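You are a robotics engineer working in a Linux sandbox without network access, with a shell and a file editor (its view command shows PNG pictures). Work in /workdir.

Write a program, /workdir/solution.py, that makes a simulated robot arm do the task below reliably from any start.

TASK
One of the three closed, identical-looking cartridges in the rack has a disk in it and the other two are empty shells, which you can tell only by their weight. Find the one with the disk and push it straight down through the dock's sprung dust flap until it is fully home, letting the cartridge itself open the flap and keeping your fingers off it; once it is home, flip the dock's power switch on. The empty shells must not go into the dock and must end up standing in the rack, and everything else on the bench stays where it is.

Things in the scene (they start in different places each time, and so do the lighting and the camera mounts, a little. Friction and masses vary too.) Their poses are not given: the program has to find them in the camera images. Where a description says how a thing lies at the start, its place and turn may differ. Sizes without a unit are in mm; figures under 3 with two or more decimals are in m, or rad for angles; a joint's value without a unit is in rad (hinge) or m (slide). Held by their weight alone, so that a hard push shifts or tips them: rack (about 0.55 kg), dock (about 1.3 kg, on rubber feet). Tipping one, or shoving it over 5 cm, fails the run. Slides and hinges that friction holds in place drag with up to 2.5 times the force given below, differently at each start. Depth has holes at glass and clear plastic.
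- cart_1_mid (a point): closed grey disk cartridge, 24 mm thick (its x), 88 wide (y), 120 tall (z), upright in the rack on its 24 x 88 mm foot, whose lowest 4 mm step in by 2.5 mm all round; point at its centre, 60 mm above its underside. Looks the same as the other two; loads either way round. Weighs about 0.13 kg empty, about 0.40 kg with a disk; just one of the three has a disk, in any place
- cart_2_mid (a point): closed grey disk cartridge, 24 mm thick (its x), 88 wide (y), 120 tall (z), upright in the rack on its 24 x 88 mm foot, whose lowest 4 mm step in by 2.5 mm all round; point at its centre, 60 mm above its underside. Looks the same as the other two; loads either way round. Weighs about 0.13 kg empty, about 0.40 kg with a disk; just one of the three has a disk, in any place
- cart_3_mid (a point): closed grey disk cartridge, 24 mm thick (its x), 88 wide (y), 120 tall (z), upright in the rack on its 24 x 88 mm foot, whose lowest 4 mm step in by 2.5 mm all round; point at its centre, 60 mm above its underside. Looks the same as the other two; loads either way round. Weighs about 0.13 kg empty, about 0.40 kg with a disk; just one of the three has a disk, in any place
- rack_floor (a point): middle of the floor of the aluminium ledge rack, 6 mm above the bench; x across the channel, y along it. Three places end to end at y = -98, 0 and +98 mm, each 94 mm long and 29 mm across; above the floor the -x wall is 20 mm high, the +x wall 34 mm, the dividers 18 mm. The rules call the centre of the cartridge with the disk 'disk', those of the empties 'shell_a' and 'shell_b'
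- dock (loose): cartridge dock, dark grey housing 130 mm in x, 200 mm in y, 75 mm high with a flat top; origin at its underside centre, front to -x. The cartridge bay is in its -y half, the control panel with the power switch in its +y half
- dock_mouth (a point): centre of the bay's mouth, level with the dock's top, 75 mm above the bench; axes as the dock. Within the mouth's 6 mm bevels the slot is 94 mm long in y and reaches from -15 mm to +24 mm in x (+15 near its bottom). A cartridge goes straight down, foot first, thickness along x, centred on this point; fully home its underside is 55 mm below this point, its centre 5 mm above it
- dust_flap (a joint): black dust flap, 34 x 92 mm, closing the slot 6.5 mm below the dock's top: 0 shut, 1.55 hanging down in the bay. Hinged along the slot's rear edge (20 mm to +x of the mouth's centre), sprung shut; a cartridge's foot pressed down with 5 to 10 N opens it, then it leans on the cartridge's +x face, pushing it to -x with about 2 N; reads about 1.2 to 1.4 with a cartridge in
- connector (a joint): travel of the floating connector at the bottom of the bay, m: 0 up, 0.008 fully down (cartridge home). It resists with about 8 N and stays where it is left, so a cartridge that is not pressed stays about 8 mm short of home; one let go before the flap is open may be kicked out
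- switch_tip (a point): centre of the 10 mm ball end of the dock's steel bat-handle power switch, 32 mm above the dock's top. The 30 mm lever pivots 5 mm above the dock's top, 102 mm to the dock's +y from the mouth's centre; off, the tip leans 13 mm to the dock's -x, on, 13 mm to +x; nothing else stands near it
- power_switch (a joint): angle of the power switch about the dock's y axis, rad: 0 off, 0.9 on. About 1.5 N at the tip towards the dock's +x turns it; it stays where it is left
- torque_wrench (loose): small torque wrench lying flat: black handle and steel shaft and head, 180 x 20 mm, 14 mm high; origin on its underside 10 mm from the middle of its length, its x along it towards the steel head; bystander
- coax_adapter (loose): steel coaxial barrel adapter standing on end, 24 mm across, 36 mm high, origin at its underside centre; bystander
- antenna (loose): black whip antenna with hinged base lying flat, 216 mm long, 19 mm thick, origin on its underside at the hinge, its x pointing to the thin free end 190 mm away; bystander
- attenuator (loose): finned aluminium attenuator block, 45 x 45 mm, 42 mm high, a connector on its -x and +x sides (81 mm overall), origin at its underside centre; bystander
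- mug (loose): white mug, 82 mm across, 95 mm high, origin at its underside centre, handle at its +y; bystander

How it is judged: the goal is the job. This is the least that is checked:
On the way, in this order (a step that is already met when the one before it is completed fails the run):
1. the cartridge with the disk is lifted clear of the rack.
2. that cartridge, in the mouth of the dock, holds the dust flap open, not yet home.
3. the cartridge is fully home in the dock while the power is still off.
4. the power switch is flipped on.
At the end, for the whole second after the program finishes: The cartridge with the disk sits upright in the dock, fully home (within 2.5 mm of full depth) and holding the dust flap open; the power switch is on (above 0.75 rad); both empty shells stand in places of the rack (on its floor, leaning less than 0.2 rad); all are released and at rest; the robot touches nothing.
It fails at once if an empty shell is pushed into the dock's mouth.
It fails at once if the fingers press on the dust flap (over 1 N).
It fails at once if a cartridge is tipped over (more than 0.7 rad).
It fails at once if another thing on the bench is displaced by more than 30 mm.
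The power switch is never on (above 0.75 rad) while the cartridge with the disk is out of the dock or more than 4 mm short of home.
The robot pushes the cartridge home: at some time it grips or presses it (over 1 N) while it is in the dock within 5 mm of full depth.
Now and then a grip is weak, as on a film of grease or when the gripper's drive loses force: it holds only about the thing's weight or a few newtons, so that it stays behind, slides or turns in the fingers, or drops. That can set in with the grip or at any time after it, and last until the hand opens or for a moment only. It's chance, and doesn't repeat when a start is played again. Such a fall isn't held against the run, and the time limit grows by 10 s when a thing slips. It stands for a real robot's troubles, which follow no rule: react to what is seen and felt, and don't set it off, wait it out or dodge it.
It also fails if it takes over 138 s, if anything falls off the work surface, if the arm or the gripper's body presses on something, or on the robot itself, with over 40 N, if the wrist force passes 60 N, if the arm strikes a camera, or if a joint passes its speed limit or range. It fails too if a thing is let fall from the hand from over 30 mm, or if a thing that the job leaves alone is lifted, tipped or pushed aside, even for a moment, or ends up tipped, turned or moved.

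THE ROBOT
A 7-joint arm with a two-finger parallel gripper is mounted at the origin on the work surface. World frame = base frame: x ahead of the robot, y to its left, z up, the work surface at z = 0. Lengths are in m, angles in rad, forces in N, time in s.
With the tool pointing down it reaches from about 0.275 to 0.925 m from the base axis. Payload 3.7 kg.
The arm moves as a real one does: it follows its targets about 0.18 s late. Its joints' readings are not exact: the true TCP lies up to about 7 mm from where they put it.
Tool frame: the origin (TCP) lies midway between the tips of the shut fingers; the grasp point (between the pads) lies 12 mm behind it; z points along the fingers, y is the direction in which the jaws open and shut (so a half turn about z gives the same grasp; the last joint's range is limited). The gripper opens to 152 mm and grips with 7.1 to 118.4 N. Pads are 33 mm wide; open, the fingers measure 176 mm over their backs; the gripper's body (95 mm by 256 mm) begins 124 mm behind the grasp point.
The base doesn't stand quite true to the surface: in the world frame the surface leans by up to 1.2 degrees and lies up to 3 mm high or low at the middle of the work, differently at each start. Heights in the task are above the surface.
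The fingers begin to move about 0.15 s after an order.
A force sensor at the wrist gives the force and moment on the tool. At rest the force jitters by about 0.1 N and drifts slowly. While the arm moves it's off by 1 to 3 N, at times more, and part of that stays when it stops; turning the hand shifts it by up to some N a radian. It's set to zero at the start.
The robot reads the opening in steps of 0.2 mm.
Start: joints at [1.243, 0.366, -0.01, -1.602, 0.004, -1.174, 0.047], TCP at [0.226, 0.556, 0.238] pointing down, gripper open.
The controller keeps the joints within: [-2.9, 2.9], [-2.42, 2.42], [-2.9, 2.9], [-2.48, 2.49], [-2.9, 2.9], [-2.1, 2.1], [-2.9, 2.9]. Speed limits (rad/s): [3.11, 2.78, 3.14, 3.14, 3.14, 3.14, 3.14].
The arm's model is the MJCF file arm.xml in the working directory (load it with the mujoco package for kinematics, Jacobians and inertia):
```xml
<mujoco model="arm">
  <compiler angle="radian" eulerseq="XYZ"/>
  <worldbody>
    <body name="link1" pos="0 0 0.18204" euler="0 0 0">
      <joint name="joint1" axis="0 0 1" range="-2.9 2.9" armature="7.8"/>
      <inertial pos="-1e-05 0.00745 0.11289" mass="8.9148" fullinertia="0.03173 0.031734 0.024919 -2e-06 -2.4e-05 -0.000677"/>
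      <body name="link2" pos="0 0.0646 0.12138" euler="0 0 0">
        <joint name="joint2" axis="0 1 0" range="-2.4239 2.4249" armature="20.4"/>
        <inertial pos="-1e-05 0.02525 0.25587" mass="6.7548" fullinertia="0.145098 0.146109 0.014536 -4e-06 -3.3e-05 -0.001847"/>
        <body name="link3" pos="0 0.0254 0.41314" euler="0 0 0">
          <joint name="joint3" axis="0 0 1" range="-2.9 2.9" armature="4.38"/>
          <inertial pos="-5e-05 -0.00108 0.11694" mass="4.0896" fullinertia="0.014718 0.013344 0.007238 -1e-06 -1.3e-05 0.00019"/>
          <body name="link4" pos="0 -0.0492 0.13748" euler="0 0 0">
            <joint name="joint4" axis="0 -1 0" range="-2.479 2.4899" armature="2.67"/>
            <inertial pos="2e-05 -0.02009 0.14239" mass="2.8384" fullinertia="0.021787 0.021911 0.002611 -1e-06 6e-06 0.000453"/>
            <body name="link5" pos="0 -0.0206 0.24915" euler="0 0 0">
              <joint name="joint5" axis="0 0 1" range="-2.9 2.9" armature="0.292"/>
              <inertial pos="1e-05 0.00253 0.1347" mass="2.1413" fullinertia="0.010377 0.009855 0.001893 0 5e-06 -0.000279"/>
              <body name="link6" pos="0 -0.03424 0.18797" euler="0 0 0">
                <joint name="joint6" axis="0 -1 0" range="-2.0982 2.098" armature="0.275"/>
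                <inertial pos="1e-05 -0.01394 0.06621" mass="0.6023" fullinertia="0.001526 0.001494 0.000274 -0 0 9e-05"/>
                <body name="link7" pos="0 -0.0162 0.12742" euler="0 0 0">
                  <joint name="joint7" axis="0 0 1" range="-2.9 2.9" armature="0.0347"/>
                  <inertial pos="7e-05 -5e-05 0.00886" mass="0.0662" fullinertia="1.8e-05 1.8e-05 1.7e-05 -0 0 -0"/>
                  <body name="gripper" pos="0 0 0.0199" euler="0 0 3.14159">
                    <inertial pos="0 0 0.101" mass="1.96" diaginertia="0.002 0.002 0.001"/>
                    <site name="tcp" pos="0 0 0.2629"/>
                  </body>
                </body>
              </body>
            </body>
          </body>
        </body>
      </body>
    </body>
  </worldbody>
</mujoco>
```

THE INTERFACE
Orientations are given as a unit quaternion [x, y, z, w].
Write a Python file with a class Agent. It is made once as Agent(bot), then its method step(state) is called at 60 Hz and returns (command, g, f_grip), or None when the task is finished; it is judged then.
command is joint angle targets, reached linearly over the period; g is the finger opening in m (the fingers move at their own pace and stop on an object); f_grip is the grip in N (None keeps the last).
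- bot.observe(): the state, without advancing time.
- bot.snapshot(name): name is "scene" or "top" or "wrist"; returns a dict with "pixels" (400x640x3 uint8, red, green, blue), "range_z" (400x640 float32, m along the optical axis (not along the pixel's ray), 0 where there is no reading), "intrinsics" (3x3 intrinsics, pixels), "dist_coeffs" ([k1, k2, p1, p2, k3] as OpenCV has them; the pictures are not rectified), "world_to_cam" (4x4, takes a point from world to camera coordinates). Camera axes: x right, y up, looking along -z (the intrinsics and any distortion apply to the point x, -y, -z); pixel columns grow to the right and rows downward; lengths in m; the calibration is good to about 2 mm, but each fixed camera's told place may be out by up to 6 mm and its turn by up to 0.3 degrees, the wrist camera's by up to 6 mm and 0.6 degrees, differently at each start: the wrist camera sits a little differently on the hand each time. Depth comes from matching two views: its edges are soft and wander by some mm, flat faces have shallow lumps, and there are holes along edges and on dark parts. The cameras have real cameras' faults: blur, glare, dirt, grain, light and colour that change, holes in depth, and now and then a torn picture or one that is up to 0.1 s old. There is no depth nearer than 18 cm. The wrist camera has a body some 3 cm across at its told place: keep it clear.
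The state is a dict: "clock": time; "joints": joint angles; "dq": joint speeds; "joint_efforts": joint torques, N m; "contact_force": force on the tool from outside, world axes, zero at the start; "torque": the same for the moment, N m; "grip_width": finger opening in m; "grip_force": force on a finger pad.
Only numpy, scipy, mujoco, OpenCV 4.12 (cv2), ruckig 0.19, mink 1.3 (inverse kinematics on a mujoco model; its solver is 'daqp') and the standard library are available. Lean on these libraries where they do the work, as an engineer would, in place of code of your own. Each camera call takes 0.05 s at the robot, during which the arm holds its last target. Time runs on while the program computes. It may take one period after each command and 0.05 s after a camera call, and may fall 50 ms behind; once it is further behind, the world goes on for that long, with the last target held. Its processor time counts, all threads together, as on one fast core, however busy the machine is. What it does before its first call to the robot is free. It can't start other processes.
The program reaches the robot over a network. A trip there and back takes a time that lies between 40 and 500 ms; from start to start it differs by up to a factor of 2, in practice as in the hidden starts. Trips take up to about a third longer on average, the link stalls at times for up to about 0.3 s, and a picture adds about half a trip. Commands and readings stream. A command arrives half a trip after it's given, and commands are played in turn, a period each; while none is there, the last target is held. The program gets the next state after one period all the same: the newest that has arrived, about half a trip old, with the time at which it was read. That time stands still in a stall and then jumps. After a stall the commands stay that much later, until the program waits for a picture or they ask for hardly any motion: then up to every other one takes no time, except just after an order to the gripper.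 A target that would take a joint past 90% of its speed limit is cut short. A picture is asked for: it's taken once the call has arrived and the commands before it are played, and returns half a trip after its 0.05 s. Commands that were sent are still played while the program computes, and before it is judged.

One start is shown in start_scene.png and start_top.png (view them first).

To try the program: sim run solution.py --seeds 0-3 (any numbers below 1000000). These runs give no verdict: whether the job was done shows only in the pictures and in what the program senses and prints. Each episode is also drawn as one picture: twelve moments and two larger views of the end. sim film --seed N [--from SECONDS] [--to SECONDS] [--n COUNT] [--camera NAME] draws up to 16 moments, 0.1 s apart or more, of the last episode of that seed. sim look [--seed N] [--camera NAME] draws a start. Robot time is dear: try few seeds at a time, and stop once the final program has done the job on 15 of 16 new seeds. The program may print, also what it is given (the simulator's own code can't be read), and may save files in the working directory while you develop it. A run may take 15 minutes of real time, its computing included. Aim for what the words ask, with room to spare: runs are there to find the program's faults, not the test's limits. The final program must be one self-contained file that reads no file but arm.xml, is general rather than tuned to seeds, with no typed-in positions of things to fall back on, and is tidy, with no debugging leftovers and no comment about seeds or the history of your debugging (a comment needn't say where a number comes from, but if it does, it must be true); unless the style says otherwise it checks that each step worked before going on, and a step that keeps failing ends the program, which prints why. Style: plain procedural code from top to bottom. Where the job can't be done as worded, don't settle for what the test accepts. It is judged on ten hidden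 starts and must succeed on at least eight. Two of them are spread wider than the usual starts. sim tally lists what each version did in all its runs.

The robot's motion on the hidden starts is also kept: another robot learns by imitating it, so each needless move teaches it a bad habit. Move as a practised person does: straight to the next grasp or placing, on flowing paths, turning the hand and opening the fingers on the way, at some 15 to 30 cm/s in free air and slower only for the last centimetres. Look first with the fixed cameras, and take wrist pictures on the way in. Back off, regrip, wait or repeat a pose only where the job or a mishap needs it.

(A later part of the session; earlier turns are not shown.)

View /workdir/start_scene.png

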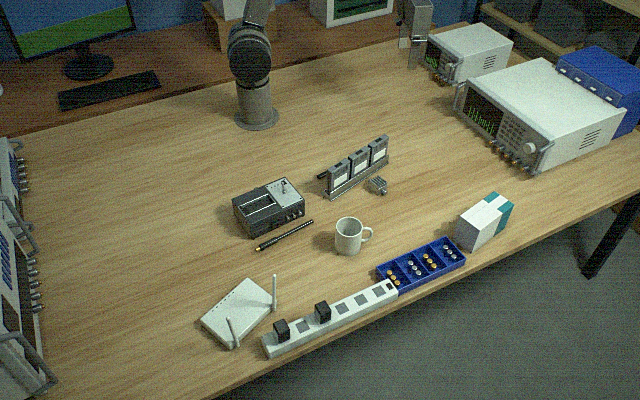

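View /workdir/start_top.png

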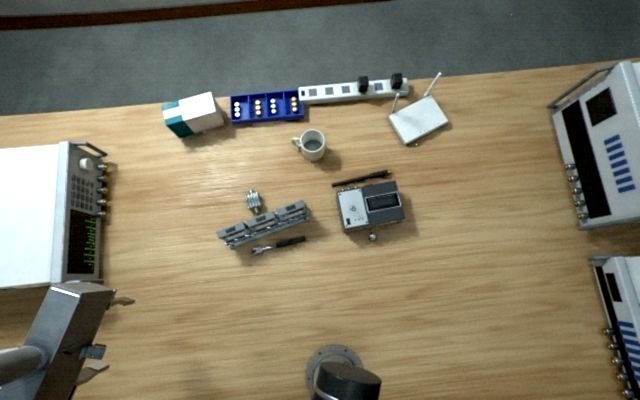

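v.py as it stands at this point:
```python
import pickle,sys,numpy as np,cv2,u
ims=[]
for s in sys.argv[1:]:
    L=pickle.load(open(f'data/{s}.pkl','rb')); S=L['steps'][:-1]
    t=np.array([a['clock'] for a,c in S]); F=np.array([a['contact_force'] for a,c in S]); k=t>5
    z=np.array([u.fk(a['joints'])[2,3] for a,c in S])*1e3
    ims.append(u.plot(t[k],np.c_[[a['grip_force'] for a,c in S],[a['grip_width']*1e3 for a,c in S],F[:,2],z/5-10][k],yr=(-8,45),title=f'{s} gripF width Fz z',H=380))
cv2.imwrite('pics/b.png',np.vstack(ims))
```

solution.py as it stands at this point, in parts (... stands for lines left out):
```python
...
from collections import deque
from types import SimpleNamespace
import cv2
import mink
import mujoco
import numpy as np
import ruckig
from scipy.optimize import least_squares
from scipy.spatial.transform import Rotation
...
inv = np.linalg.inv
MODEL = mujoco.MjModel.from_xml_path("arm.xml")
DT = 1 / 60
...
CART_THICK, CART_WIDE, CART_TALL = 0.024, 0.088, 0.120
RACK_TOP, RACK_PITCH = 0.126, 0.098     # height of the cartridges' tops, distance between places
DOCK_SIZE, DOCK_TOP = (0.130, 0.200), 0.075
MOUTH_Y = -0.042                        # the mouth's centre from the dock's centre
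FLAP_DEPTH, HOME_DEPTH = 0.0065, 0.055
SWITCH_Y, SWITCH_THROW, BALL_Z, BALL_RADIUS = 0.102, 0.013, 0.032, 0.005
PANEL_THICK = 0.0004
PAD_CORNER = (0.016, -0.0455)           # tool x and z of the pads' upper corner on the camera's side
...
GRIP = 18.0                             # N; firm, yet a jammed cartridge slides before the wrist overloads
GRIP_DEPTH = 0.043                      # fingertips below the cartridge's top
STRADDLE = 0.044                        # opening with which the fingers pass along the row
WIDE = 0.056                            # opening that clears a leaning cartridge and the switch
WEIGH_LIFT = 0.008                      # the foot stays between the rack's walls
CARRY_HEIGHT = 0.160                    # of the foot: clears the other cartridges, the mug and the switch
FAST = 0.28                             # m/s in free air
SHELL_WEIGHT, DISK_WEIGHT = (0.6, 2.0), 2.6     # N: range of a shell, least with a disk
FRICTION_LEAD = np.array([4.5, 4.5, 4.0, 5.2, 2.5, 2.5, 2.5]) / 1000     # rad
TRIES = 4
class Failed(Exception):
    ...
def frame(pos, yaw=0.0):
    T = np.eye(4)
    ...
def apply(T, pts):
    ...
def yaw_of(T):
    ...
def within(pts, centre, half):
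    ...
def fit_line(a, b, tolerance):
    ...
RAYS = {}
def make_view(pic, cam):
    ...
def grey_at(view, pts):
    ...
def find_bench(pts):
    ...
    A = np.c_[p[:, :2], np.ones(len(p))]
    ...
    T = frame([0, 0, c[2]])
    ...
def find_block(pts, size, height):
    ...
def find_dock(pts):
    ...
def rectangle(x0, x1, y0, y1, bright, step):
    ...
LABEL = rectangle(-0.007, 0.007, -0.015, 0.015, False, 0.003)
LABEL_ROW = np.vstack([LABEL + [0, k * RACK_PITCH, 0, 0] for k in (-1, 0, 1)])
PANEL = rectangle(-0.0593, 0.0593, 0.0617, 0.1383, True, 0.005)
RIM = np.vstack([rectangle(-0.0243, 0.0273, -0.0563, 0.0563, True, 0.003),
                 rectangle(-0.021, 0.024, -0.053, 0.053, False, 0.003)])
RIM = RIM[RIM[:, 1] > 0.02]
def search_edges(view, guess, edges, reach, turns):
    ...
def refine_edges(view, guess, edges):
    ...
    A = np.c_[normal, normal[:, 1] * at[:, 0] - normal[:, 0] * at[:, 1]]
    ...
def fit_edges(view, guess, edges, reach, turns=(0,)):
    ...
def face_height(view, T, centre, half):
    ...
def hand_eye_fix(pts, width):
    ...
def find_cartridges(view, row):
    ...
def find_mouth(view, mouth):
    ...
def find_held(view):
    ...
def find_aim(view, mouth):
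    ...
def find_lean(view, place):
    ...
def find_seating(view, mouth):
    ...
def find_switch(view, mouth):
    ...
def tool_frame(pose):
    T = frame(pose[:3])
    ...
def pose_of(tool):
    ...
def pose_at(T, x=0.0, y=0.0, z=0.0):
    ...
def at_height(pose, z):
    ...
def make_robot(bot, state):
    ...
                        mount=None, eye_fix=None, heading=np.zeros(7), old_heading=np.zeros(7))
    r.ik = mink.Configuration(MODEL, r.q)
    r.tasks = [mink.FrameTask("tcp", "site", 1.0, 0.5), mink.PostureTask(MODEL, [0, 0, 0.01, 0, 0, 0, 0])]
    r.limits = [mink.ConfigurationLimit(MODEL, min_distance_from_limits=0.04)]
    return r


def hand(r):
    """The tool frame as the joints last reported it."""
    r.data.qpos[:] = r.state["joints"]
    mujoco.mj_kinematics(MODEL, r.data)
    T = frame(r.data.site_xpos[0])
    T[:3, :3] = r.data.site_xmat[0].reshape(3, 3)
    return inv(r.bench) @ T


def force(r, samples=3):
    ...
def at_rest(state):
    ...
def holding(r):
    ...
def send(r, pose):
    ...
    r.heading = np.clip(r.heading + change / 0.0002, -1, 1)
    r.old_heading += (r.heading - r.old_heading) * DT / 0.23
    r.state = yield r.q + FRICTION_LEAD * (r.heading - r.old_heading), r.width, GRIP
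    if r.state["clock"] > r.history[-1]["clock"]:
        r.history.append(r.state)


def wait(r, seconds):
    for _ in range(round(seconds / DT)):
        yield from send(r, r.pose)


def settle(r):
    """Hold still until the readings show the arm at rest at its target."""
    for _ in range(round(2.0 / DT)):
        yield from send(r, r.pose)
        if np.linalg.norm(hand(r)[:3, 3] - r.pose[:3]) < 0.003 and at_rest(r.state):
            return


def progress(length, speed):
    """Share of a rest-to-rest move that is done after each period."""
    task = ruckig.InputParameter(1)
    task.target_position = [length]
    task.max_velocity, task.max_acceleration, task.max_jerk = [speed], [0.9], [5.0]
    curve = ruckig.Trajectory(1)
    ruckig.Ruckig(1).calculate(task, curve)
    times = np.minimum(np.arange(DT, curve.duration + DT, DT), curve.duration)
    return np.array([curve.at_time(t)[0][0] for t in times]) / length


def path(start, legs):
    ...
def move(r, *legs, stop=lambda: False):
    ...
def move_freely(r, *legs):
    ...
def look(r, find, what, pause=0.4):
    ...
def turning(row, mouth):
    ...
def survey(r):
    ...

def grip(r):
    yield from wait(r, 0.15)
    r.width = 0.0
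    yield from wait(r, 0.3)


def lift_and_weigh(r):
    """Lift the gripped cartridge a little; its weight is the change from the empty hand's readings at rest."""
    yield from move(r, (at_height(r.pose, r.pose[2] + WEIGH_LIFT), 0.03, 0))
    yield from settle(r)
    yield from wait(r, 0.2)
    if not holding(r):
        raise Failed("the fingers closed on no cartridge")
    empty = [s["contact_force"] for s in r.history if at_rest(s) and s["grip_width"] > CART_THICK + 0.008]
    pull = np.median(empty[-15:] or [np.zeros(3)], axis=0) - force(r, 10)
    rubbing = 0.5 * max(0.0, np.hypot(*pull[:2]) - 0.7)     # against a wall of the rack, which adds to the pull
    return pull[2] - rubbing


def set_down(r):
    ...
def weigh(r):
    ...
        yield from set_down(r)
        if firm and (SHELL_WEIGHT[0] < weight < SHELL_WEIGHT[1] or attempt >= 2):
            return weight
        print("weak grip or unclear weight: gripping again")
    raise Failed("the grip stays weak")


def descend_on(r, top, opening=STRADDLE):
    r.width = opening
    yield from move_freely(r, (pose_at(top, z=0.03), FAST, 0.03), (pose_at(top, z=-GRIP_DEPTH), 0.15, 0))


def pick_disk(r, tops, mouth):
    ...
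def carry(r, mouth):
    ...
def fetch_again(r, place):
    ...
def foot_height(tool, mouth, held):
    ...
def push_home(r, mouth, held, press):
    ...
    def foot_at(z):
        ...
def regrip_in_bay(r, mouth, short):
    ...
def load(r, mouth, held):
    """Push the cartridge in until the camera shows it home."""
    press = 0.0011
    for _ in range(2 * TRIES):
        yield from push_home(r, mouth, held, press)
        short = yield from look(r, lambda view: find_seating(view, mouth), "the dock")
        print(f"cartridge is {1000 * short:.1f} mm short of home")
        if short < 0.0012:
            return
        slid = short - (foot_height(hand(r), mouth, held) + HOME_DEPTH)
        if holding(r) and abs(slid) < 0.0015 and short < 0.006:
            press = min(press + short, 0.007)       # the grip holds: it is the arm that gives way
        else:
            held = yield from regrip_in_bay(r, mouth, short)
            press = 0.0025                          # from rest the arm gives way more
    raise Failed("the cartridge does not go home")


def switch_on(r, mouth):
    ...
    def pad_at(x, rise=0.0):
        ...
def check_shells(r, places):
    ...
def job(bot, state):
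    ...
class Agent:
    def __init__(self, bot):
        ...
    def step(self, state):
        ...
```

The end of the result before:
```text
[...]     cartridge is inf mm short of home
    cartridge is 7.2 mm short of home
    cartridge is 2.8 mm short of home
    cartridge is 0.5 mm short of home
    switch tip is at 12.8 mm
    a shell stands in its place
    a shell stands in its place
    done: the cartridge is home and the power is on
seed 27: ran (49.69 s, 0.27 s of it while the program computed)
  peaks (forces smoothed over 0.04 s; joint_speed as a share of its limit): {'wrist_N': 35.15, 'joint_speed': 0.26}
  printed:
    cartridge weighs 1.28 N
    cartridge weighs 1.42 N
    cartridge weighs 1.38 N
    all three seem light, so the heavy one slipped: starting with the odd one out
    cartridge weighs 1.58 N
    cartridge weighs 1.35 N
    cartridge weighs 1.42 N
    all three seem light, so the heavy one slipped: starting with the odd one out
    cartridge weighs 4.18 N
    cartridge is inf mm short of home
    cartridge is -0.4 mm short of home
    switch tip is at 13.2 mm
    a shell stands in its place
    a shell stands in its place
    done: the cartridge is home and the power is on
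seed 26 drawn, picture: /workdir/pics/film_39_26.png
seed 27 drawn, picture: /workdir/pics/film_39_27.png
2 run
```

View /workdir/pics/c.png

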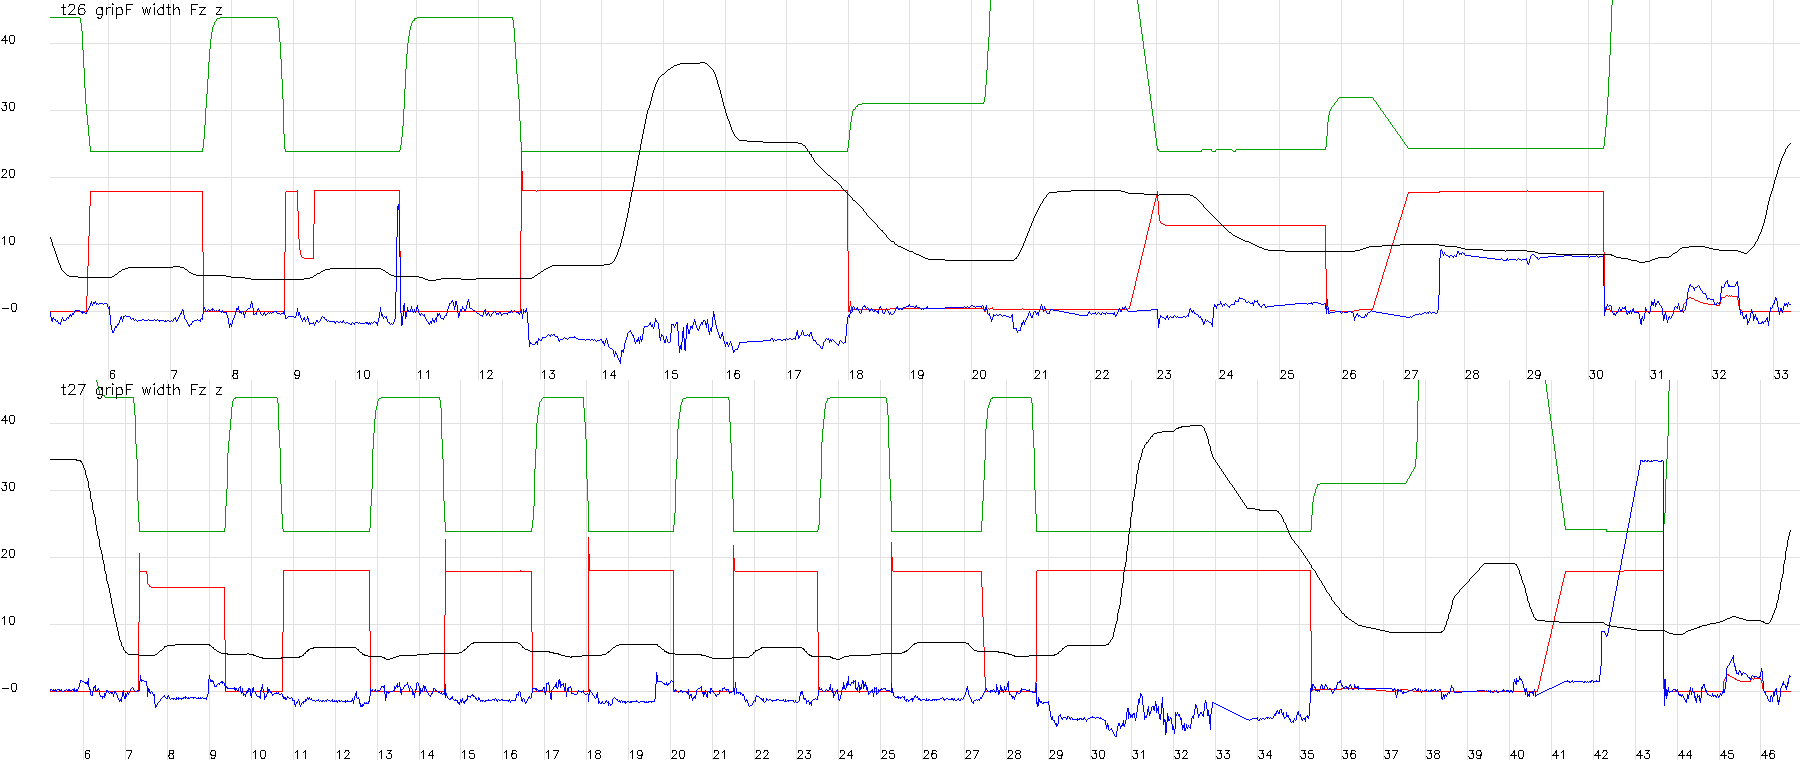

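```bash
cd /workdir; cat > v.py <<'E'
import pickle,glob,numpy as np,u
for f in sorted(glob.glob('data/[gt]*.pkl')):
    L=pickle.load(open(f,'rb')); S=[a for a,c in L['steps'][:-1]]; S=[a for a,b in zip(S[1:],S) if a['clock']>b['clock']]
    z=np.array([u.fk(a['joints'])[2,3] for a in S])*1e3; W=np.array([a['grip_width'] for a in S]); H=abs(W-.024)<.002; F=np.array([a['contact_force'][2] for a in S]); G=np.array([a['grip_force'] for a in S])
    rest=np.array([abs(a['dq']).max()<.015 for a in S]); out=[]
    for i in np.where(H[1:]&~H[:-1])[0]+1:
        j=i+np.argmin(H[i:])
        if j<=i+20 or not 5<z[i:j].max()-z[i]<12: continue
        b=np.median(F[:i][rest[:i]&(W[:i]>.032)][-15:]); top=z[i:j].max(); k=i+np.where(z[i:j]>top-.5)[0][-1]
        m=(z[k:j]<top-1)&(z[k:j]>top-4); out.append('w %.2f down %.2f n%d g%.1f'%(b-F[k-18:k-8].mean(),b-np.median(F[k:j][m]) if m.any() else np.nan,m.sum(),G[k-10]))
    if out: print(f,' | '.join(out))
E
python v.py
```

```text
data/g0.pkl w 1.35 down 0.99 n3 g24.9
data/g10.pkl w 1.44 down 0.97 n4 g17.9 | w 1.62 down 1.60 n5 g18.0
data/g12.pkl w 1.33 down 1.36 n2 g17.9
data/g15.pkl w 1.28 down 1.11 n6 g17.9 | w 1.42 down 1.04 n4 g17.9
data/g16.pkl w 1.49 down 1.55 n5 g18.0 | w 1.10 down 0.98 n6 g18.0
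data/g18.pkl w 1.63 down 1.66 n5 g17.9
data/g2.pkl w 1.78 down 0.32 n5 g24.9 | w 1.05 down 0.69 n5 g24.9
data/g3.pkl w 1.22 down 0.77 n6 g24.9 | w 0.29 down -0.55 n5 g3.2 | w 1.21 down 0.64 n4 g25.0
data/g4.pkl w 0.88 down 0.31 n5 g17.9
data/g5.pkl w 1.89 down 1.99 n4 g17.9
data/g6.pkl w 1.73 down 1.29 n6 g17.8 | w 1.64 down 1.15 n5 g17.9
data/g7.pkl w 1.56 down 1.41 n5 g17.9
data/g8.pkl w 1.47 down 1.14 n4 g17.9 | w 1.40 down 0.61 n6 g17.9
data/g9.pkl w 1.25 down 0.75 n5 g17.9
data/t23.pkl w 1.34 down 1.16 n1 g17.9 | w 1.74 down -1.48 n5 g18.0 | w 1.53 down 0.70 n6 g17.9
data/t24.pkl w 1.55 down 1.36 n6 g17.9
data/t25.pkl w 1.15 down 1.17 n6 g17.9 | w 1.47 down 0.77 n5 g17.9
data/t26.pkl w 1.24 down 1.38 n6 g17.9 | w 1.68 down 0.93 n6 g18.0
data/t27.pkl w 1.18 down -1.31 n5 g15.6 | w 1.50 down 1.22 n6 g18.0 | w 1.36 down 1.16 n6 g18.0 | w 1.60 down -1.37 n3 g18.0 | w 1.45 down 1.18 n6 g18.0 | w 1.41 down 0.48 n3 g18.0
```

```bash
cd /workdir; python - <<'E'
s=open('solution.py').read()
def rep(a,b):
    global s
    assert s.count(a)==1,a
    s=s.replace(a,b)
rep('''def hand(r):
    """The tool frame as the joints last reported it."""
    r.data.qpos[:] = r.state["joints"]''','''def hand(r, state=None):
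    """The tool frame as the joints report it, by default in the newest state."""
    r.data.qpos[:] = (state or r.state)["joints"]''')
a=s.index("def lift_and_weigh"); b=s.index("def descend_on")
s=s[:a]+'''def empty_force(r):
    """The force sensor's zero: its latest readings with the hand empty and at rest."""
    empty = [s["contact_force"] for s in r.history if at_rest(s) and s["grip_width"] > CART_THICK + 0.008]
    return np.median(empty[-15:] or [np.zeros(3)], axis=0)


def lift_and_weigh(r):
    """Lift the gripped cartridge a little and return its weight."""
    yield from move(r, (at_height(r.pose, r.pose[2] + WEIGH_LIFT), 0.03, 0))
    yield from settle(r)
    yield from wait(r, 0.2)
    if not holding(r):
        raise Failed("the fingers closed on no cartridge")
    pull = empty_force(r) - force(r, 10)
    rubbing = 0.5 * max(0.0, np.hypot(*pull[:2]) - 0.7)     # against a wall of the rack, which adds to the pull
    return pull[2] - rubbing


def set_down(r):
    """Lower the cartridge and let go; returns False if it pushed back all the way, and so had stayed behind."""
    lifted, start, zero = hand(r)[2, 3], r.state["clock"], empty_force(r)[2]
    yield from move(r, (at_height(r.pose, r.pose[2] - WEIGH_LIFT + 0.0015), 0.03, 0))
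    yield from wait(r, 0.15)
    r.width = STRADDLE
    yield from wait(r, 0.2)
    yield from wait(r, 1.0, until=lambda: lifted - hand(r)[2, 3] > 0.004 or not holding(r))
    lowering = [s["contact_force"][2] - zero for s in r.history
                if s["clock"] > start and 0.001 < lifted - hand(r, s)[2, 3] < 0.004]
    return not lowering or np.median(lowering) < 0.3


def weigh(r):
    """Weight of the cartridge between the fingers: a heavy one stays in the hand, a light one is set down again."""
    for attempt in range(TRIES):
        yield from grip(r)
        weight = yield from lift_and_weigh(r)
        print(f"cartridge weighs {weight:.2f} N")
        firm = r.state["grip_force"] > 0.8 * GRIP
        if firm and weight > DISK_WEIGHT:
            return weight
        was_lifted = yield from set_down(r)
        if firm and (was_lifted and SHELL_WEIGHT[0] < weight < SHELL_WEIGHT[1] or attempt >= 2):
            return weight
        print("weak grip or unclear weight: gripping again")
    raise Failed("the grip stays weak")


'''+s[b:]
rep('''def wait(r, seconds):
    for _ in range(round(seconds / DT)):
        yield from send(r, r.pose)
''','''def wait(r, seconds, until=lambda: False):
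    """Hold the pose for this long, or only until the condition is met."""
    for _ in range(round(seconds / DT)):
        if until():
            return
        yield from send(r, r.pose)
''')
a=s.index("def settle"); b=s.index("def progress")
s=s[:a]+s[b:]
rep("    yield from settle(r)\n","    yield from wait(r, 2.0, until=lambda: at_rest(r.state) and abs(hand(r)[2, 3] - r.pose[2]) < 0.003)\n")
rep('''        print(f"cartridge is {1000 * short:.1f} mm short of home")''','''        print("cartridge is", "far" if np.isinf(short) else f"{1000 * short:.1f} mm", "short of home")''')
open('solution.py','w').write(s)
E
cat solution.py; awk 'length>120{print FILENAME": "FNR}' solution.py
```

```text
"""Weigh the cartridges in the rack, load the heavy one into the dock and switch the dock on.

The job is a generator that runs from top to bottom; each `yield` is one command to the robot.
All places are in the bench's frame (z along the surface's normal, zero on the surface).
"""
from collections import deque
from types import SimpleNamespace

import cv2
import mink
import mujoco
import numpy as np
import ruckig
from scipy.optimize import least_squares
from scipy.spatial.transform import Rotation

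cv2.setNumThreads(1)
inv = np.linalg.inv
MODEL = mujoco.MjModel.from_xml_path("arm.xml")
DT = 1 / 60

# Sizes, m.
CART_THICK, CART_WIDE, CART_TALL = 0.024, 0.088, 0.120
RACK_TOP, RACK_PITCH = 0.126, 0.098     # height of the cartridges' tops, distance between places
DOCK_SIZE, DOCK_TOP = (0.130, 0.200), 0.075
MOUTH_Y = -0.042                        # the mouth's centre from the dock's centre
FLAP_DEPTH, HOME_DEPTH = 0.0065, 0.055
SWITCH_Y, SWITCH_THROW, BALL_Z, BALL_RADIUS = 0.102, 0.013, 0.032, 0.005
PANEL_THICK = 0.0004
PAD_CORNER = (0.016, -0.0455)           # tool x and z of the pads' upper corner on the camera's side

# Handling.
GRIP = 18.0                             # N; firm, yet a jammed cartridge slides before the wrist overloads
GRIP_DEPTH = 0.043                      # fingertips below the cartridge's top
STRADDLE = 0.044                        # opening with which the fingers pass along the row
WIDE = 0.056                            # opening that clears a leaning cartridge and the switch
WEIGH_LIFT = 0.008                      # the foot stays between the rack's walls
CARRY_HEIGHT = 0.160                    # of the foot: clears the other cartridges, the mug and the switch
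FAST = 0.28                             # m/s in free air
SHELL_WEIGHT, DISK_WEIGHT = (0.6, 2.0), 2.6     # N: range of a shell, least with a disk
FRICTION_LEAD = np.array([4.5, 4.5, 4.0, 5.2, 2.5, 2.5, 2.5]) / 1000     # rad
TRIES = 4


class Failed(Exception):
    """A step keeps failing; the text says why."""


# ---------------------------------------------------------------- geometry

def frame(pos, yaw=0.0):
    T = np.eye(4)
    T[:2, :2] = [[np.cos(yaw), -np.sin(yaw)], [np.sin(yaw), np.cos(yaw)]]
    T[:3, 3] = pos
    return T


def apply(T, pts):
    return np.asarray(pts) @ T[:3, :3].T + T[:3, 3]


def yaw_of(T):
    return np.arctan2(T[1, 0], T[0, 0])


def within(pts, centre, half):
    """The points inside an axis-aligned box."""
    for axis in range(3):
        pts = pts[abs(pts[:, axis] - centre[axis]) < half[axis]]
    return pts


def fit_line(a, b, tolerance):
    """Slope and offset of b over a for the largest group of points in line, and which points those are."""
    pairs = np.random.default_rng(0).integers(len(a), size=(2, 60))
    i, j = pairs[:, abs(a[pairs[0]] - a[pairs[1]]) > 0.25 * np.ptp(a)]
    slope = (b[j] - b[i]) / (a[j] - a[i])
    near = abs(b - b[i, None] - slope[:, None] * (a - a[i, None])) < tolerance
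    near = near[near.sum(1).argmax()] if len(i) else np.ones(len(a), bool)
    return *np.polyfit(a[near], b[near], 1), near


# ---------------------------------------------------------------- pictures

RAYS = {}


def make_view(pic, cam):
    """Grey picture and point cloud of a snapshot whose camera stands at `cam`."""
    K, dist = np.asarray(pic["intrinsics"], float), np.asarray(pic["dist_coeffs"], float)
    depth = pic["range_z"]
    key = K.tobytes()
    if key not in RAYS:
        x, y = cv2.initInverseRectificationMap(K, dist, None, np.eye(3), depth.shape[::-1], cv2.CV_32FC1)
        RAYS[key] = np.dstack([x, -y, -np.ones_like(x)])
    grey = cv2.cvtColor(pic["pixels"], cv2.COLOR_RGB2GRAY).astype(np.float32)
    pts = apply(cam, (RAYS[key] * depth[..., None])[depth > 0])
    return SimpleNamespace(grey=grey, pts=pts, cam=cam, K=K, dist=dist)


def grey_at(view, pts):
    """Brightness at an (n, m, 3) array of points."""
    p = apply(inv(view.cam), pts)
    n = p[..., :2] / p[..., 2:] * [-1, 1]
    r2 = (n * n).sum(-1, keepdims=True)
    n *= 1 + r2 * (view.dist[0] + r2 * (view.dist[1] + r2 * view.dist[4]))
    uv = (n * view.K.diagonal()[:2] + view.K[:2, 2]).astype(np.float32)
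    return cv2.remap(view.grey, uv, None, cv2.INTER_LINEAR, borderMode=cv2.BORDER_REPLICATE)


def find_bench(pts):
    """Frame of the work surface in the world, or None."""
    reach = np.hypot(pts[:, 0], pts[:, 1])
    p = pts[(reach > 0.25) & (reach < 0.85) & (pts[:, 0] > 0.15) & (abs(pts[:, 2]) < 0.04)][::5]
    if len(p) < 500:
        return None
    A = np.c_[p[:, :2], np.ones(len(p))]
    keep = np.ones(len(p), bool)
    for tolerance in (0.015, 0.008, 0.005, 0.005):
        c = np.linalg.lstsq(A[keep], p[keep, 2], rcond=None)[0]
        keep = abs(A @ c - p[:, 2]) < tolerance
    T = frame([0, 0, c[2]])
    T[:3, :3] = Rotation.align_vectors([[-c[0], -c[1], 1]], [[0, 0, 1]])[0].as_matrix()
    return T


def find_block(pts, size, height):
    """Frame on the flat top of this size and height, y along its length, or None."""
    cell, corner, shape = 0.006, np.array([0.1, -0.75]), (150, 250)
    pts = pts[(pts[:, 2] > height - 0.013) & (np.hypot(pts[:, 0], pts[:, 1]) < 1.0)]
    ij = np.floor((pts[:, :2] - corner) / cell).astype(int)
    ok = ((ij >= 0) & (ij < shape)).all(1)
    top = np.full(shape, -1.0)
    np.maximum.at(top, tuple(ij[ok].T), pts[ok, 2])
    level = (abs(top - height) < 0.013).astype(np.uint8)
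    level = cv2.morphologyEx(level, cv2.MORPH_CLOSE, np.ones((5, 5)))
    level = cv2.morphologyEx(level, cv2.MORPH_OPEN, np.ones((int(size[0] / cell / 6) * 2 + 1,) * 2))
    best, best_error = None, 0.05
    for outline in cv2.findContours(level, cv2.RETR_EXTERNAL, cv2.CHAIN_APPROX_SIMPLE)[0]:
        (j, i), (a, b), angle = cv2.minAreaRect(outline)
        error = abs(np.sort([a + 1, b + 1]) * cell - size).sum()
        if error < best_error:
            yaw = -np.radians(angle if a > b else angle + 90)
            best, best_error = frame([*(corner + (np.array([i, j]) + 0.5) * cell), height], yaw), error
    if best is None:
        return None
    p = within(apply(inv(best), pts), [0, 0, 0], [size[0] / 2 + 0.015, size[1] / 2 + 0.02, 0.013])
    return best @ frame([*np.percentile(p[:, :2], [2, 98], axis=0).mean(0), 0])


def find_dock(pts):
    """Rough frame of the dock's mouth, or None. The bay is in the half whose middle lies lower."""
    dock = find_block(pts, DOCK_SIZE, DOCK_TOP)
    if dock is None:
        return None
    local = apply(inv(dock), pts)
    halves = [within(local, [0, y, 0.01], [0.018, 0.035, 0.035])[:, 2] for y in (MOUTH_Y, -MOUTH_Y)]
    if min(map(len, halves)) < 20:
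        return None
    return dock @ frame(0, np.pi * (halves[0].mean() > halves[1].mean())) @ frame([0, MOUTH_Y, 0])


def rectangle(x0, x1, y0, y1, bright, step):
    """Rows of (x, y, direction in which it gets brighter) along the sides of a bright or dark rectangle."""
    xs, ys = (np.linspace(a + 0.002, b - 0.002, int((b - a) / step)) for a, b in ((x0, x1), (y0, y1)))
    s = 1 if bright else -1
    return np.array([(x, y, n, 0) for x, n in ((x0, s), (x1, -s)) for y in ys]
                    + [(x, y, 0, n) for y, n in ((y0, s), (y1, -s)) for x in xs])


# Markings as measured in wrist pictures: the dark label in the middle of a cartridge's top; from the
# mouth's centre, the dock's bright panel and the end of the bay's bright rim that a held cartridge leaves in view.
LABEL = rectangle(-0.007, 0.007, -0.015, 0.015, False, 0.003)
LABEL_ROW = np.vstack([LABEL + [0, k * RACK_PITCH, 0, 0] for k in (-1, 0, 1)])
PANEL = rectangle(-0.0593, 0.0593, 0.0617, 0.1383, True, 0.005)
RIM = np.vstack([rectangle(-0.0243, 0.0273, -0.0563, 0.0563, True, 0.003),
                 rectangle(-0.021, 0.024, -0.053, 0.053, False, 0.003)])
RIM = RIM[RIM[:, 1] > 0.02]


def search_edges(view, guess, edges, reach, turns):
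    """Shift and turn `guess` in its plane to where the picture shows these edges best."""
    cell = 0.001
    n = int(reach / cell)
    margin = reach + 0.004 + np.hypot(*edges[:, :2].T).max() * max(np.abs(turns))
    low, high = edges[:, :2].min(0) - margin, edges[:, :2].max(0) + margin
    x, y = np.mgrid[low[0]:high[0]:cell, low[1]:high[1]:cell]
    patch = grey_at(view, apply(guess, np.dstack([x, y, 0 * x])))
    gx, gy = np.gradient(cv2.GaussianBlur(np.log(patch + 8), (0, 0), 1.0))
    norm = np.sqrt(gx ** 2 + gy ** 2 + 0.04 ** 2)
    gx, gy = gx / norm, gy / norm
    best, best_score = guess, -np.inf
    for turn in turns:
        cells = np.round((edges[:, :2] @ frame(0, turn)[:2, :2].T - low) / cell).astype(int)
        score = sum((nx + ny) * (gx if nx else gy)[i - n:i + n + 1, j - n:j + n + 1]
                    for (i, j), (nx, ny) in zip(cells, edges[:, 2:]))
        if score.max() > best_score:
            shift = (np.array(np.unravel_index(score.argmax(), score.shape)) - n) * cell
            best, best_score = guess @ frame([*shift, 0], turn), score.max()
    return best


def refine_edges(view, guess, edges):
    """Sub-pixel fit of the edges; returns the frame and the share of them that the picture confirms."""
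    s = np.arange(-12, 13) * 0.00025
    at, normal = edges[:, :2], edges[:, 2:]
    A = np.c_[normal, normal[:, 1] * at[:, 0] - normal[:, 0] * at[:, 1]]
    for _ in range(2):
        grey = 0
        for side in (-0.001, 0, 0.001):
            xy = (at + side * normal[:, ::-1])[:, None] + s[:, None] * normal[:, None]
            grey = grey + grey_at(view, apply(guess, np.dstack([xy, 0 * xy[..., 0]]))) / 3
        rise = grey[:, 4:] - grey[:, :-4]
        weight = np.maximum(rise - 0.6 * rise.max(1, keepdims=True), 1e-9)
        offset_mm = 1000 * weight @ s[2:-2] / weight.sum(1)
        seen = rise.max(1) > 1.0 + 0.03 * grey.mean(1)
        if seen.sum() < 8:
            return guess, 0.0
        fit = least_squares(lambda d: A[seen] @ d - offset_mm[seen], np.zeros(3), jac=lambda d: A[seen],
                            loss="cauchy", f_scale=0.5, x_scale=[1, 1, 30])
        guess = guess @ frame([*fit.x[:2] / 1000, 0], fit.x[2] / 1000)
    good = np.zeros(len(edges), bool)
    good[seen] = abs(fit.fun) < 1.0
    return guess, min(good[normal[:, 0] != 0].mean(), good[normal[:, 1] != 0].mean())


def fit_edges(view, guess, edges, reach, turns=(0,)):
    return refine_edges(view, search_edges(view, guess, edges, reach, turns), edges)


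def face_height(view, T, centre, half):
    """Height in frame T of the largest level face within a box, or None."""
    z = within(apply(inv(T), view.pts), centre, half)[:, 2]
    if len(z) < 60:
        return None
    counts, bins = np.histogram(z, np.arange(z.min(), z.max() + 0.004, 0.002))
    return np.median(z[abs(z - bins[counts.argmax()] - 0.001) < 0.003])


def hand_eye_fix(pts, width):
    """Motion that puts the open finger pads, as seen in the tool frame, where they really are, or None."""
    pts = within(pts, [0, 0, -0.035], [0.03, 0.11, 0.03])
    corners = []
    for side in (1, -1):
        p = pts * [1, side, 1]
        face = within(p, [0, width / 2, -0.024], [0.007, 0.014, 0.011])
        if len(face) < 30:
            return None
        y = np.median(face[:, 1])
        flank = within(p, [PAD_CORNER[0], y + 0.007, -0.034], [0.012, 0.003, 0.014])
        if len(flank) < 15:
            return None
        x = np.median(flank[:, 0])
        step = within(p, [x - PAD_CORNER[0], y + 0.0015, PAD_CORNER[1]], [0.012, 0.0007, 0.010])
        if len(step) < 15:
            return None
        corners.append([x, side * y, np.median(step[:, 2])])
    span = np.subtract(*corners)
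    if abs(span - [0, width, 0]).max() > 0.004:
        return None
    fix = np.eye(4)
    fix[:3, :3] = Rotation.align_vectors([[0, 1, 0]], [span])[0].as_matrix()
    fix[:3, 3] = [PAD_CORNER[0], 0, PAD_CORNER[1]] - apply(fix, np.mean(corners, 0))
    return fix


def find_cartridges(view, row):
    """Frames on the tops of the three cartridges in the rack, or None."""
    z = face_height(view, row, [0, 0, 0], [0.025, 0.14, 0.025])
    if z is None:
        return None
    row, share = fit_edges(view, row @ frame([0, 0, z]), LABEL_ROW, 0.025, np.arange(-5, 6) * 0.015)
    if share < 0.6:
        return None
    tops = []
    for k in (-1, 0, 1):
        top = row @ frame([0, k * RACK_PITCH, 0])
        top = top @ frame([0, 0, face_height(view, top, [0, 0, 0], [0.009, 0.04, 0.006]) or 0])
        label, share = fit_edges(view, top, LABEL, 0.004)
        tops.append(frame((label if share > 0.7 else top)[:3, 3], yaw_of(row)))
    return tops


def find_mouth(view, mouth):
    """Frame of the dock's mouth from the panel and the rim, or None."""
    z = face_height(view, mouth, [0, 0.05, 0], [0.05, 0.05, 0.025])
    if z is None:
        return None
    edges = np.vstack([PANEL, RIM])
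    mouth, share = fit_edges(view, mouth @ frame([0, 0, z]), edges, 0.025, np.arange(-5, 6) * 0.02)
    return mouth if share > 0.6 else None


def find_held(view):
    """Frame, relative to the tool, on the top of the cartridge between the fingers, or None."""
    pts = within(apply(inv(view.tool), view.pts), [0.02, 0, 0.02], [0.06, 0.008, 0.09])
    p = within(pts, [0.005, 0, -0.03], [0.025, 0.008, 0.04])
    if len(p) < 150:
        return None
    slope, z, _ = fit_line(p[:, 0], p[:, 2], 0.001)
    top = frame([0, 0, z])
    top[:3, :3] = Rotation.from_euler("YXZ", [-np.arctan(slope), np.pi, -np.pi / 2]).as_matrix()
    label, share = fit_edges(view, view.tool @ top, LABEL, 0.018)
    if share > 0.6:
        top[:3, 3] = apply(inv(view.tool), label[:3, 3])
    # The long narrow side that faces the camera shows the lean better than the top does.
    side = within(apply(inv(top), pts), [0, CART_WIDE / 2, -0.06], [0.008, 0.007, 0.048])
    if len(side) > 60 and np.ptp(side[:, 2]) > 0.05:
        slope, y, _ = fit_line(side[:, 2], side[:, 1], 0.0006)
        nudge = frame([0, y - CART_WIDE / 2, 0])
        nudge[:3, :3] = Rotation.from_euler("x", -np.arctan(slope)).as_matrix()
        return top @ nudge
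    return top if share > 0.6 else None


def find_aim(view, mouth):
    """The mouth and the held cartridge from one picture, or None."""
    mouth, held = find_mouth(view, mouth), find_held(view)
    return None if mouth is None or held is None else (mouth, held)


def find_lean(view, place):
    """How far to the side of its place in the rack a cartridge's top is, or None if none stands there."""
    p = within(apply(inv(place), view.pts), [0, 0, -0.003], [0.045, 0.03, 0.009])
    return abs(np.median(p[:, 0])) if len(p) > 40 else None


def find_seating(view, mouth):
    """How far the cartridge in the bay is short of home (infinite if its top is too near to see), or None."""
    panel = face_height(view, mouth, [0, 0.09, 0], [0.05, 0.028, 0.01])
    top = face_height(view, mouth, [0, 0.005, 0.09], [0.008, 0.03, 0.035])
    if panel is None:
        return None
    return np.inf if top is None else top - (panel - PANEL_THICK) - (CART_TALL - HOME_DEPTH)


def find_switch(view, mouth):
< truncated lines 338-399 >
...t state."""
    r.pose = np.array(pose)
    r.tasks[0].set_target(mink.SE3.from_matrix(r.bench @ tool_frame(pose)))
    # The elbow stays upright, and swings out only as the last joint nears the end of its range.
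    twist = pose[3] - np.arctan2(pose[1], pose[0])
    r.tasks[1].set_target(np.eye(7)[2] * 1.8 * (twist - np.clip(twist, -2.55, 2.55)))
    for _ in range(2):
        r.ik.integrate_inplace(mink.solve_ik(r.ik, r.tasks, DT, "daqp", 1e-6, limits=r.limits), DT)
    change = r.ik.q - r.q
    change /= max(1.0, abs(change).max() / (2.0 * DT))
    r.q = r.q + change
    # A joint that reverses sticks until its servo has wound up; a fading lead frees it at once.
    r.heading = np.clip(r.heading + change / 0.0002, -1, 1)
    r.old_heading += (r.heading - r.old_heading) * DT / 0.23
    r.state = yield r.q + FRICTION_LEAD * (r.heading - r.old_heading), r.width, GRIP
    if r.state["clock"] > r.history[-1]["clock"]:
        r.history.append(r.state)


def wait(r, seconds, until=lambda: False):
    """Hold the pose for this long, or only until the condition is met."""
    for _ in range(round(seconds / DT)):
        if until():
            return
        yield from send(r, r.pose)


def progress(length, speed):
    """Share of a rest-to-rest move that is done after each period."""
    task = ruckig.InputParameter(1)
    task.target_position = [length]
    task.max_velocity, task.max_acceleration, task.max_jerk = [speed], [0.9], [5.0]
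    curve = ruckig.Trajectory(1)
    ruckig.Ruckig(1).calculate(task, curve)
    times = np.minimum(np.arange(DT, curve.duration + DT, DT), curve.duration)
    return np.array([curve.at_time(t)[0][0] for t in times]) / length


def path(start, legs):
    """Poses along legs of (goal, speed, blend); the next leg sets in `blend` before the goal."""
    parts, begin, previous = [], 0, start
    for goal, speed, blend in legs:
        change = goal - previous
        length = max(np.linalg.norm(change[:3]), 0.2 * abs(change[3:]).max(), 1e-5)
        share = progress(length, speed)
        parts.append((begin, share, change))
        begin += np.searchsorted(share, 1 - blend / length)
        previous = goal
    steps = np.arange(max(b + len(share) for b, share, _ in parts))
    return start + sum(np.outer(np.interp(steps - b, np.arange(len(share)), share, left=0), change)
                       for b, share, change in parts)


def move(r, *legs, stop=lambda: False):
    """Follow the legs; returns False if `stop` cut the move short."""
    for pose in path(r.pose, legs):
        yield from send(r, pose)
        if stop():
            return False
    return True


def move_freely(r, *legs):
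    """A move on which the hand should touch nothing."""
    if not (yield from move(r, *legs, stop=lambda: not holding(r) and np.linalg.norm(force(r)) > 25)):
        yield from move(r, (pose_of(hand(r)), FAST, 0))
        raise Failed("the hand ran into something")


def look(r, find, what, pause=0.4):
    """What `find` makes of a wrist picture, taken once the arm has caught up with its commands."""
    for _ in range(TRIES):
        yield from wait(r, pause)
        pause = 0.1
        pic = r.bot.snapshot("wrist")
        r.state = r.bot.observe()
        if abs(r.state["dq"]).max() > 0.03:
            continue
        cam = inv(pic["world_to_cam"] @ r.bench)
        if r.eye_fix is None:
            # The first picture shows the open fingers, and so how the camera really sits on the hand.
            r.mount = inv(hand(r)) @ cam
            fix = hand_eye_fix(make_view(pic, r.mount).pts, r.state["grip_width"])
            if fix is None:
                continue
            r.eye_fix = inv(r.mount) @ fix @ r.mount
        view = make_view(pic, cam @ r.eye_fix)
        view.tool = cam @ inv(r.mount)
        found = find(view)
        if found is not None:
            return found
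    raise Failed(f"the wrist camera cannot make out {what}")


# ---------------------------------------------------------------- the job

def turning(row, mouth):
    """How far the hand must turn between row and dock; a grasp near the last joint's limit counts extra."""
    x, y, _, yaw, _ = pose_at(row)
    return abs(yaw - pose_at(mouth)[3]) + 2 * np.pi * (abs(yaw - np.arctan2(y, x)) > 2.7)


def survey(r):
    """Bench, row of cartridges (turned the handier way round) and dock's mouth from the fixed cameras."""
    row = mouth = None
    for camera in ("top", "top", "scene", "top", "scene"):
        pic = r.bot.snapshot(camera)
        pts = make_view(pic, inv(pic["world_to_cam"])).pts
        bench = find_bench(pts)
        if bench is None:
            continue
        if r.bench is None:
            r.bench = bench
        pts = apply(inv(bench), pts)
        if row is None:
            row = find_block(pts, (CART_THICK, CART_WIDE + 2 * RACK_PITCH), RACK_TOP)
        if mouth is None:
            mouth = find_dock(pts)
        if row is not None and mouth is not None:
            return min(row, row @ frame(0, np.pi), key=lambda way: turning(way, mouth)), mouth
    raise Failed("the fixed cameras do not show the " + ("rack" if row is None else "dock"))


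def grip(r):
    yield from wait(r, 0.15)
    r.width = 0.0
    yield from wait(r, 0.3)


def empty_force(r):
    """The force sensor's zero: its latest readings with the hand empty and at rest."""
    empty = [s["contact_force"] for s in r.history if at_rest(s) and s["grip_width"] > CART_THICK + 0.008]
    return np.median(empty[-15:] or [np.zeros(3)], axis=0)


def lift_and_weigh(r):
    """Lift the gripped cartridge a little and return its weight."""
    yield from move(r, (at_height(r.pose, r.pose[2] + WEIGH_LIFT), 0.03, 0))
    yield from wait(r, 2.0, until=lambda: at_rest(r.state) and abs(hand(r)[2, 3] - r.pose[2]) < 0.003)
    yield from wait(r, 0.2)
    if not holding(r):
        raise Failed("the fingers closed on no cartridge")
    pull = empty_force(r) - force(r, 10)
    rubbing = 0.5 * max(0.0, np.hypot(*pull[:2]) - 0.7)     # against a wall of the rack, which adds to the pull
    return pull[2] - rubbing


def set_down(r):
    """Lower the cartridge and let go; returns False if it pushed back all the way, and so had stayed behind."""
    lifted, start, zero = hand(r)[2, 3], r.state["clock"], empty_force(r)[2]
    yield from move(r, (at_height(r.pose, r.pose[2] - WEIGH_LIFT + 0.0015), 0.03, 0))
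    yield from wait(r, 0.15)
    r.width = STRADDLE
    yield from wait(r, 0.2)
    yield from wait(r, 1.0, until=lambda: lifted - hand(r)[2, 3] > 0.004 or not holding(r))
    lowering = [s["contact_force"][2] - zero for s in r.history
                if s["clock"] > start and 0.001 < lifted - hand(r, s)[2, 3] < 0.004]
    return not lowering or np.median(lowering) < 0.3


def weigh(r):
    """Weight of the cartridge between the fingers: a heavy one stays in the hand, a light one is set down again."""
    for attempt in range(TRIES):
        yield from grip(r)
        weight = yield from lift_and_weigh(r)
        print(f"cartridge weighs {weight:.2f} N")
        firm = r.state["grip_force"] > 0.8 * GRIP
        if firm and weight > DISK_WEIGHT:
            return weight
        was_lifted = yield from set_down(r)
        if firm and (was_lifted and SHELL_WEIGHT[0] < weight < SHELL_WEIGHT[1] or attempt >= 2):
            return weight
        print("weak grip or unclear weight: gripping again")
    raise Failed("the grip stays weak")


def descend_on(r, top, opening=STRADDLE):
    r.width = opening
    yield from move_freely(r, (pose_at(top, z=0.03), FAST, 0.03), (pose_at(top, z=-GRIP_DEPTH), 0.15, 0))


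def pick_disk(r, tops, mouth):
    """Weigh the middle cartridge, then the ends, the one nearer the dock last; returns the heavy one's index."""
    order = [1, *sorted((0, 2), key=lambda k: -np.linalg.norm(tops[k][:2, 3] - mouth[:2, 3]))]
    at = order[0]
    yield from descend_on(r, tops[at])
    for _ in range(3):
        weights = {}
        for k in order:
            if k != at:
                yield from move_freely(r, (pose_at(tops[k], z=-GRIP_DEPTH), 0.22, 0))
            at = k
            weights[k] = yield from weigh(r)
            if weights[k] > DISK_WEIGHT:
                return k
        print("all three seem light, so the heavy one slipped: starting with the odd one out")
        order.sort(key=lambda k: -abs(weights[k] - np.median(list(weights.values()))))
    raise Failed("no cartridge is heavy enough to hold a disk")


def carry(r, mouth):
    """Take the cartridge over the mouth and look at both; returns their frames, or () if it is lost on the way."""
    hang = CART_TALL - GRIP_DEPTH
    over, z = pose_at(mouth, z=0.028 + hang), CARRY_HEIGHT + hang
    legs = (at_height(r.pose, z), 0.25, 0.04), (at_height(over, z), FAST, 0.05), (over, 0.15, 0)
    if not (yield from move(r, *legs, stop=lambda: not holding(r))):
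        return ()
    return (yield from look(r, lambda view: find_aim(view, mouth) if holding(r) else (), "the dock and the cartridge"))


def fetch_again(r, place):
    """Go back for a cartridge that stayed behind in the rack or slid back into it."""
    print("the cartridge slipped out of the fingers: looking for it in the rack")
    r.width = 0.1
    over = pose_at(place, z=0.095)
    yield from move(r, (at_height(r.pose, max(r.pose[2], over[2])), FAST, 0.02), (over, FAST, 0))
    lean = yield from look(r, lambda view: find_lean(view, place), "the dropped cartridge in the rack")
    yield from descend_on(r, place, STRADDLE + 2 * lean)
    if (yield from weigh(r)) < DISK_WEIGHT:
        raise Failed("the dropped cartridge cannot be lifted again")


def foot_height(tool, mouth, held):
    """Height of the held cartridge's foot above the mouth."""
    return (inv(mouth) @ tool @ held)[2, 3] - CART_TALL


def push_home(r, mouth, held, press):
    """Take the held cartridge straight down the bay, aiming `press` beyond home; yields to a jam."""
    def foot_at(z):
        return pose_of(mouth @ frame([0, 0, z + CART_TALL]) @ inv(held))

    foot = foot_height(tool_frame(r.pose), mouth, held)
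    legs = [(foot_at(-HOME_DEPTH - press), 0.02, 0)]
    if foot > 0.011 - HOME_DEPTH:
        legs.insert(0, (foot_at(0.010 - HOME_DEPTH), 0.05, 0.003))
    if foot > -0.002:
        legs.insert(0, (foot_at(0.010), 0.1, 0.002))
    if not (yield from move(r, *legs, stop=lambda: force(r)[2] > 28 or not holding(r))):
        yield from move(r, (at_height(r.pose, hand(r)[2, 3]), 0.2, 0))


def regrip_in_bay(r, mouth, short):
    """Loosen the fingers, still caging the cartridge, and take it at its top again; returns how it is held."""
    r.width = CART_THICK + 0.008 if holding(r) else WIDE
    yield from wait(r, 0.3)
    if np.isinf(short):
        yield from move(r, (pose_at(mouth, z=CART_TALL - FLAP_DEPTH - GRIP_DEPTH), 0.1, 0))
        short = yield from look(r, lambda view: find_seating(view, mouth), "the dock")
        if np.isinf(short):
            raise Failed("the cartridge is not in the bay")
    yield from move(r, (pose_at(mouth, z=CART_TALL - HOME_DEPTH + short - GRIP_DEPTH), 0.1, 0))
    yield from grip(r)
    return (yield from look(r, find_held, "the held cartridge", pause=0.1))


def load(r, mouth, held):
    """Push the cartridge in until the camera shows it home."""
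    press = 0.0011
    for _ in range(2 * TRIES):
        yield from push_home(r, mouth, held, press)
        short = yield from look(r, lambda view: find_seating(view, mouth), "the dock")
        print("cartridge is", "far" if np.isinf(short) else f"{1000 * short:.1f} mm", "short of home")
        if short < 0.0012:
            return
        slid = short - (foot_height(hand(r), mouth, held) + HOME_DEPTH)
        if holding(r) and abs(slid) < 0.0015 and short < 0.006:
            press = min(press + short, 0.007)       # the grip holds: it is the arm that gives way
        else:
            held = yield from regrip_in_bay(r, mouth, short)
            press = 0.0025                          # from rest the arm gives way more
    raise Failed("the cartridge does not go home")


def switch_on(r, mouth):
    """Let go, slide the open fingers along to either side of the lever and push it over with one pad."""
    def pad_at(x, rise=0.0):
        """The -x pad against the ball when that is at x."""
        return pose_at(mouth, x - BALL_RADIUS + r.width / 2, SWITCH_Y, BALL_Z - 0.007 + rise)

    r.width = WIDE
    yield from wait(r, 0.2)
    for attempt in range(TRIES):
        # The pad follows the ball's arc: rubbing on the ball would double the force and shove the dock.
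        yield from move(r, (pad_at(-SWITCH_THROW - 0.010), 0.2, 0.004), (pad_at(-SWITCH_THROW), 0.045, 0.004),
                        (pad_at(-0.002, 0.005), 0.045, 0.004), (pad_at(SWITCH_THROW + 0.0015 * (attempt + 1), 0.0015), 0.045, 0))
        yield from wait(r, 0.2)
        yield from move(r, (pad_at(SWITCH_THROW - 0.008), 0.1, 0.005),
                        (pose_at(mouth, SWITCH_THROW, SWITCH_Y, 0.11), 0.22, 0))
        mouth, ball = yield from look(r, lambda view: find_switch(view, mouth), "the switch")
        print(f"switch tip is at {1000 * ball:.1f} mm")
        if ball > SWITCH_THROW - 0.0025:
            return
    raise Failed("the switch does not go over")


def check_shells(r, places):
    """See from above that the shells stand in their places."""
    pic = r.bot.snapshot("top")
    view = make_view(pic, inv(pic["world_to_cam"] @ r.bench))
    for place in places:
        lean = find_lean(view, place)
        if lean is None:
            print("a shell is not to be seen in its place: the arm may be hiding it")
        elif lean > 0.02:
            raise Failed("a shell is leaning in the rack")
        else:
            print("a shell stands in its place")


def job(bot, state):
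    r = make_robot(bot, state)
    row, mouth = survey(r)
    r.pose = pose_of(hand(r))
    yield from move_freely(r, (pose_at(row, y=-0.016, z=0.095), FAST, 0))
    tops = yield from look(r, lambda view: find_cartridges(view, row), "the cartridges")
    disk = yield from pick_disk(r, tops, mouth)
    for _ in range(TRIES):
        aim = yield from carry(r, mouth)
        if aim:
            break
        yield from fetch_again(r, tops[disk])
    else:
        raise Failed("the cartridge keeps slipping out of the fingers")
    mouth, held = aim
    yield from load(r, mouth, held)
    yield from switch_on(r, mouth)
    check_shells(r, [row @ frame([0, (k - 1) * RACK_PITCH, 0]) for k in range(3) if k != disk])
    print("done: the cartridge is home and the power is on")


class Agent:
    def __init__(self, bot):
        self.bot, self.job = bot, None

    def step(self, state):
        try:
            if self.job is None:
                self.job = job(self.bot, state)
                return next(self.job)
            return self.job.send(state)
        except StopIteration:
            return None
        except Failed as why:
            print("stopped:", why)
            return None
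solution.py: 684
```

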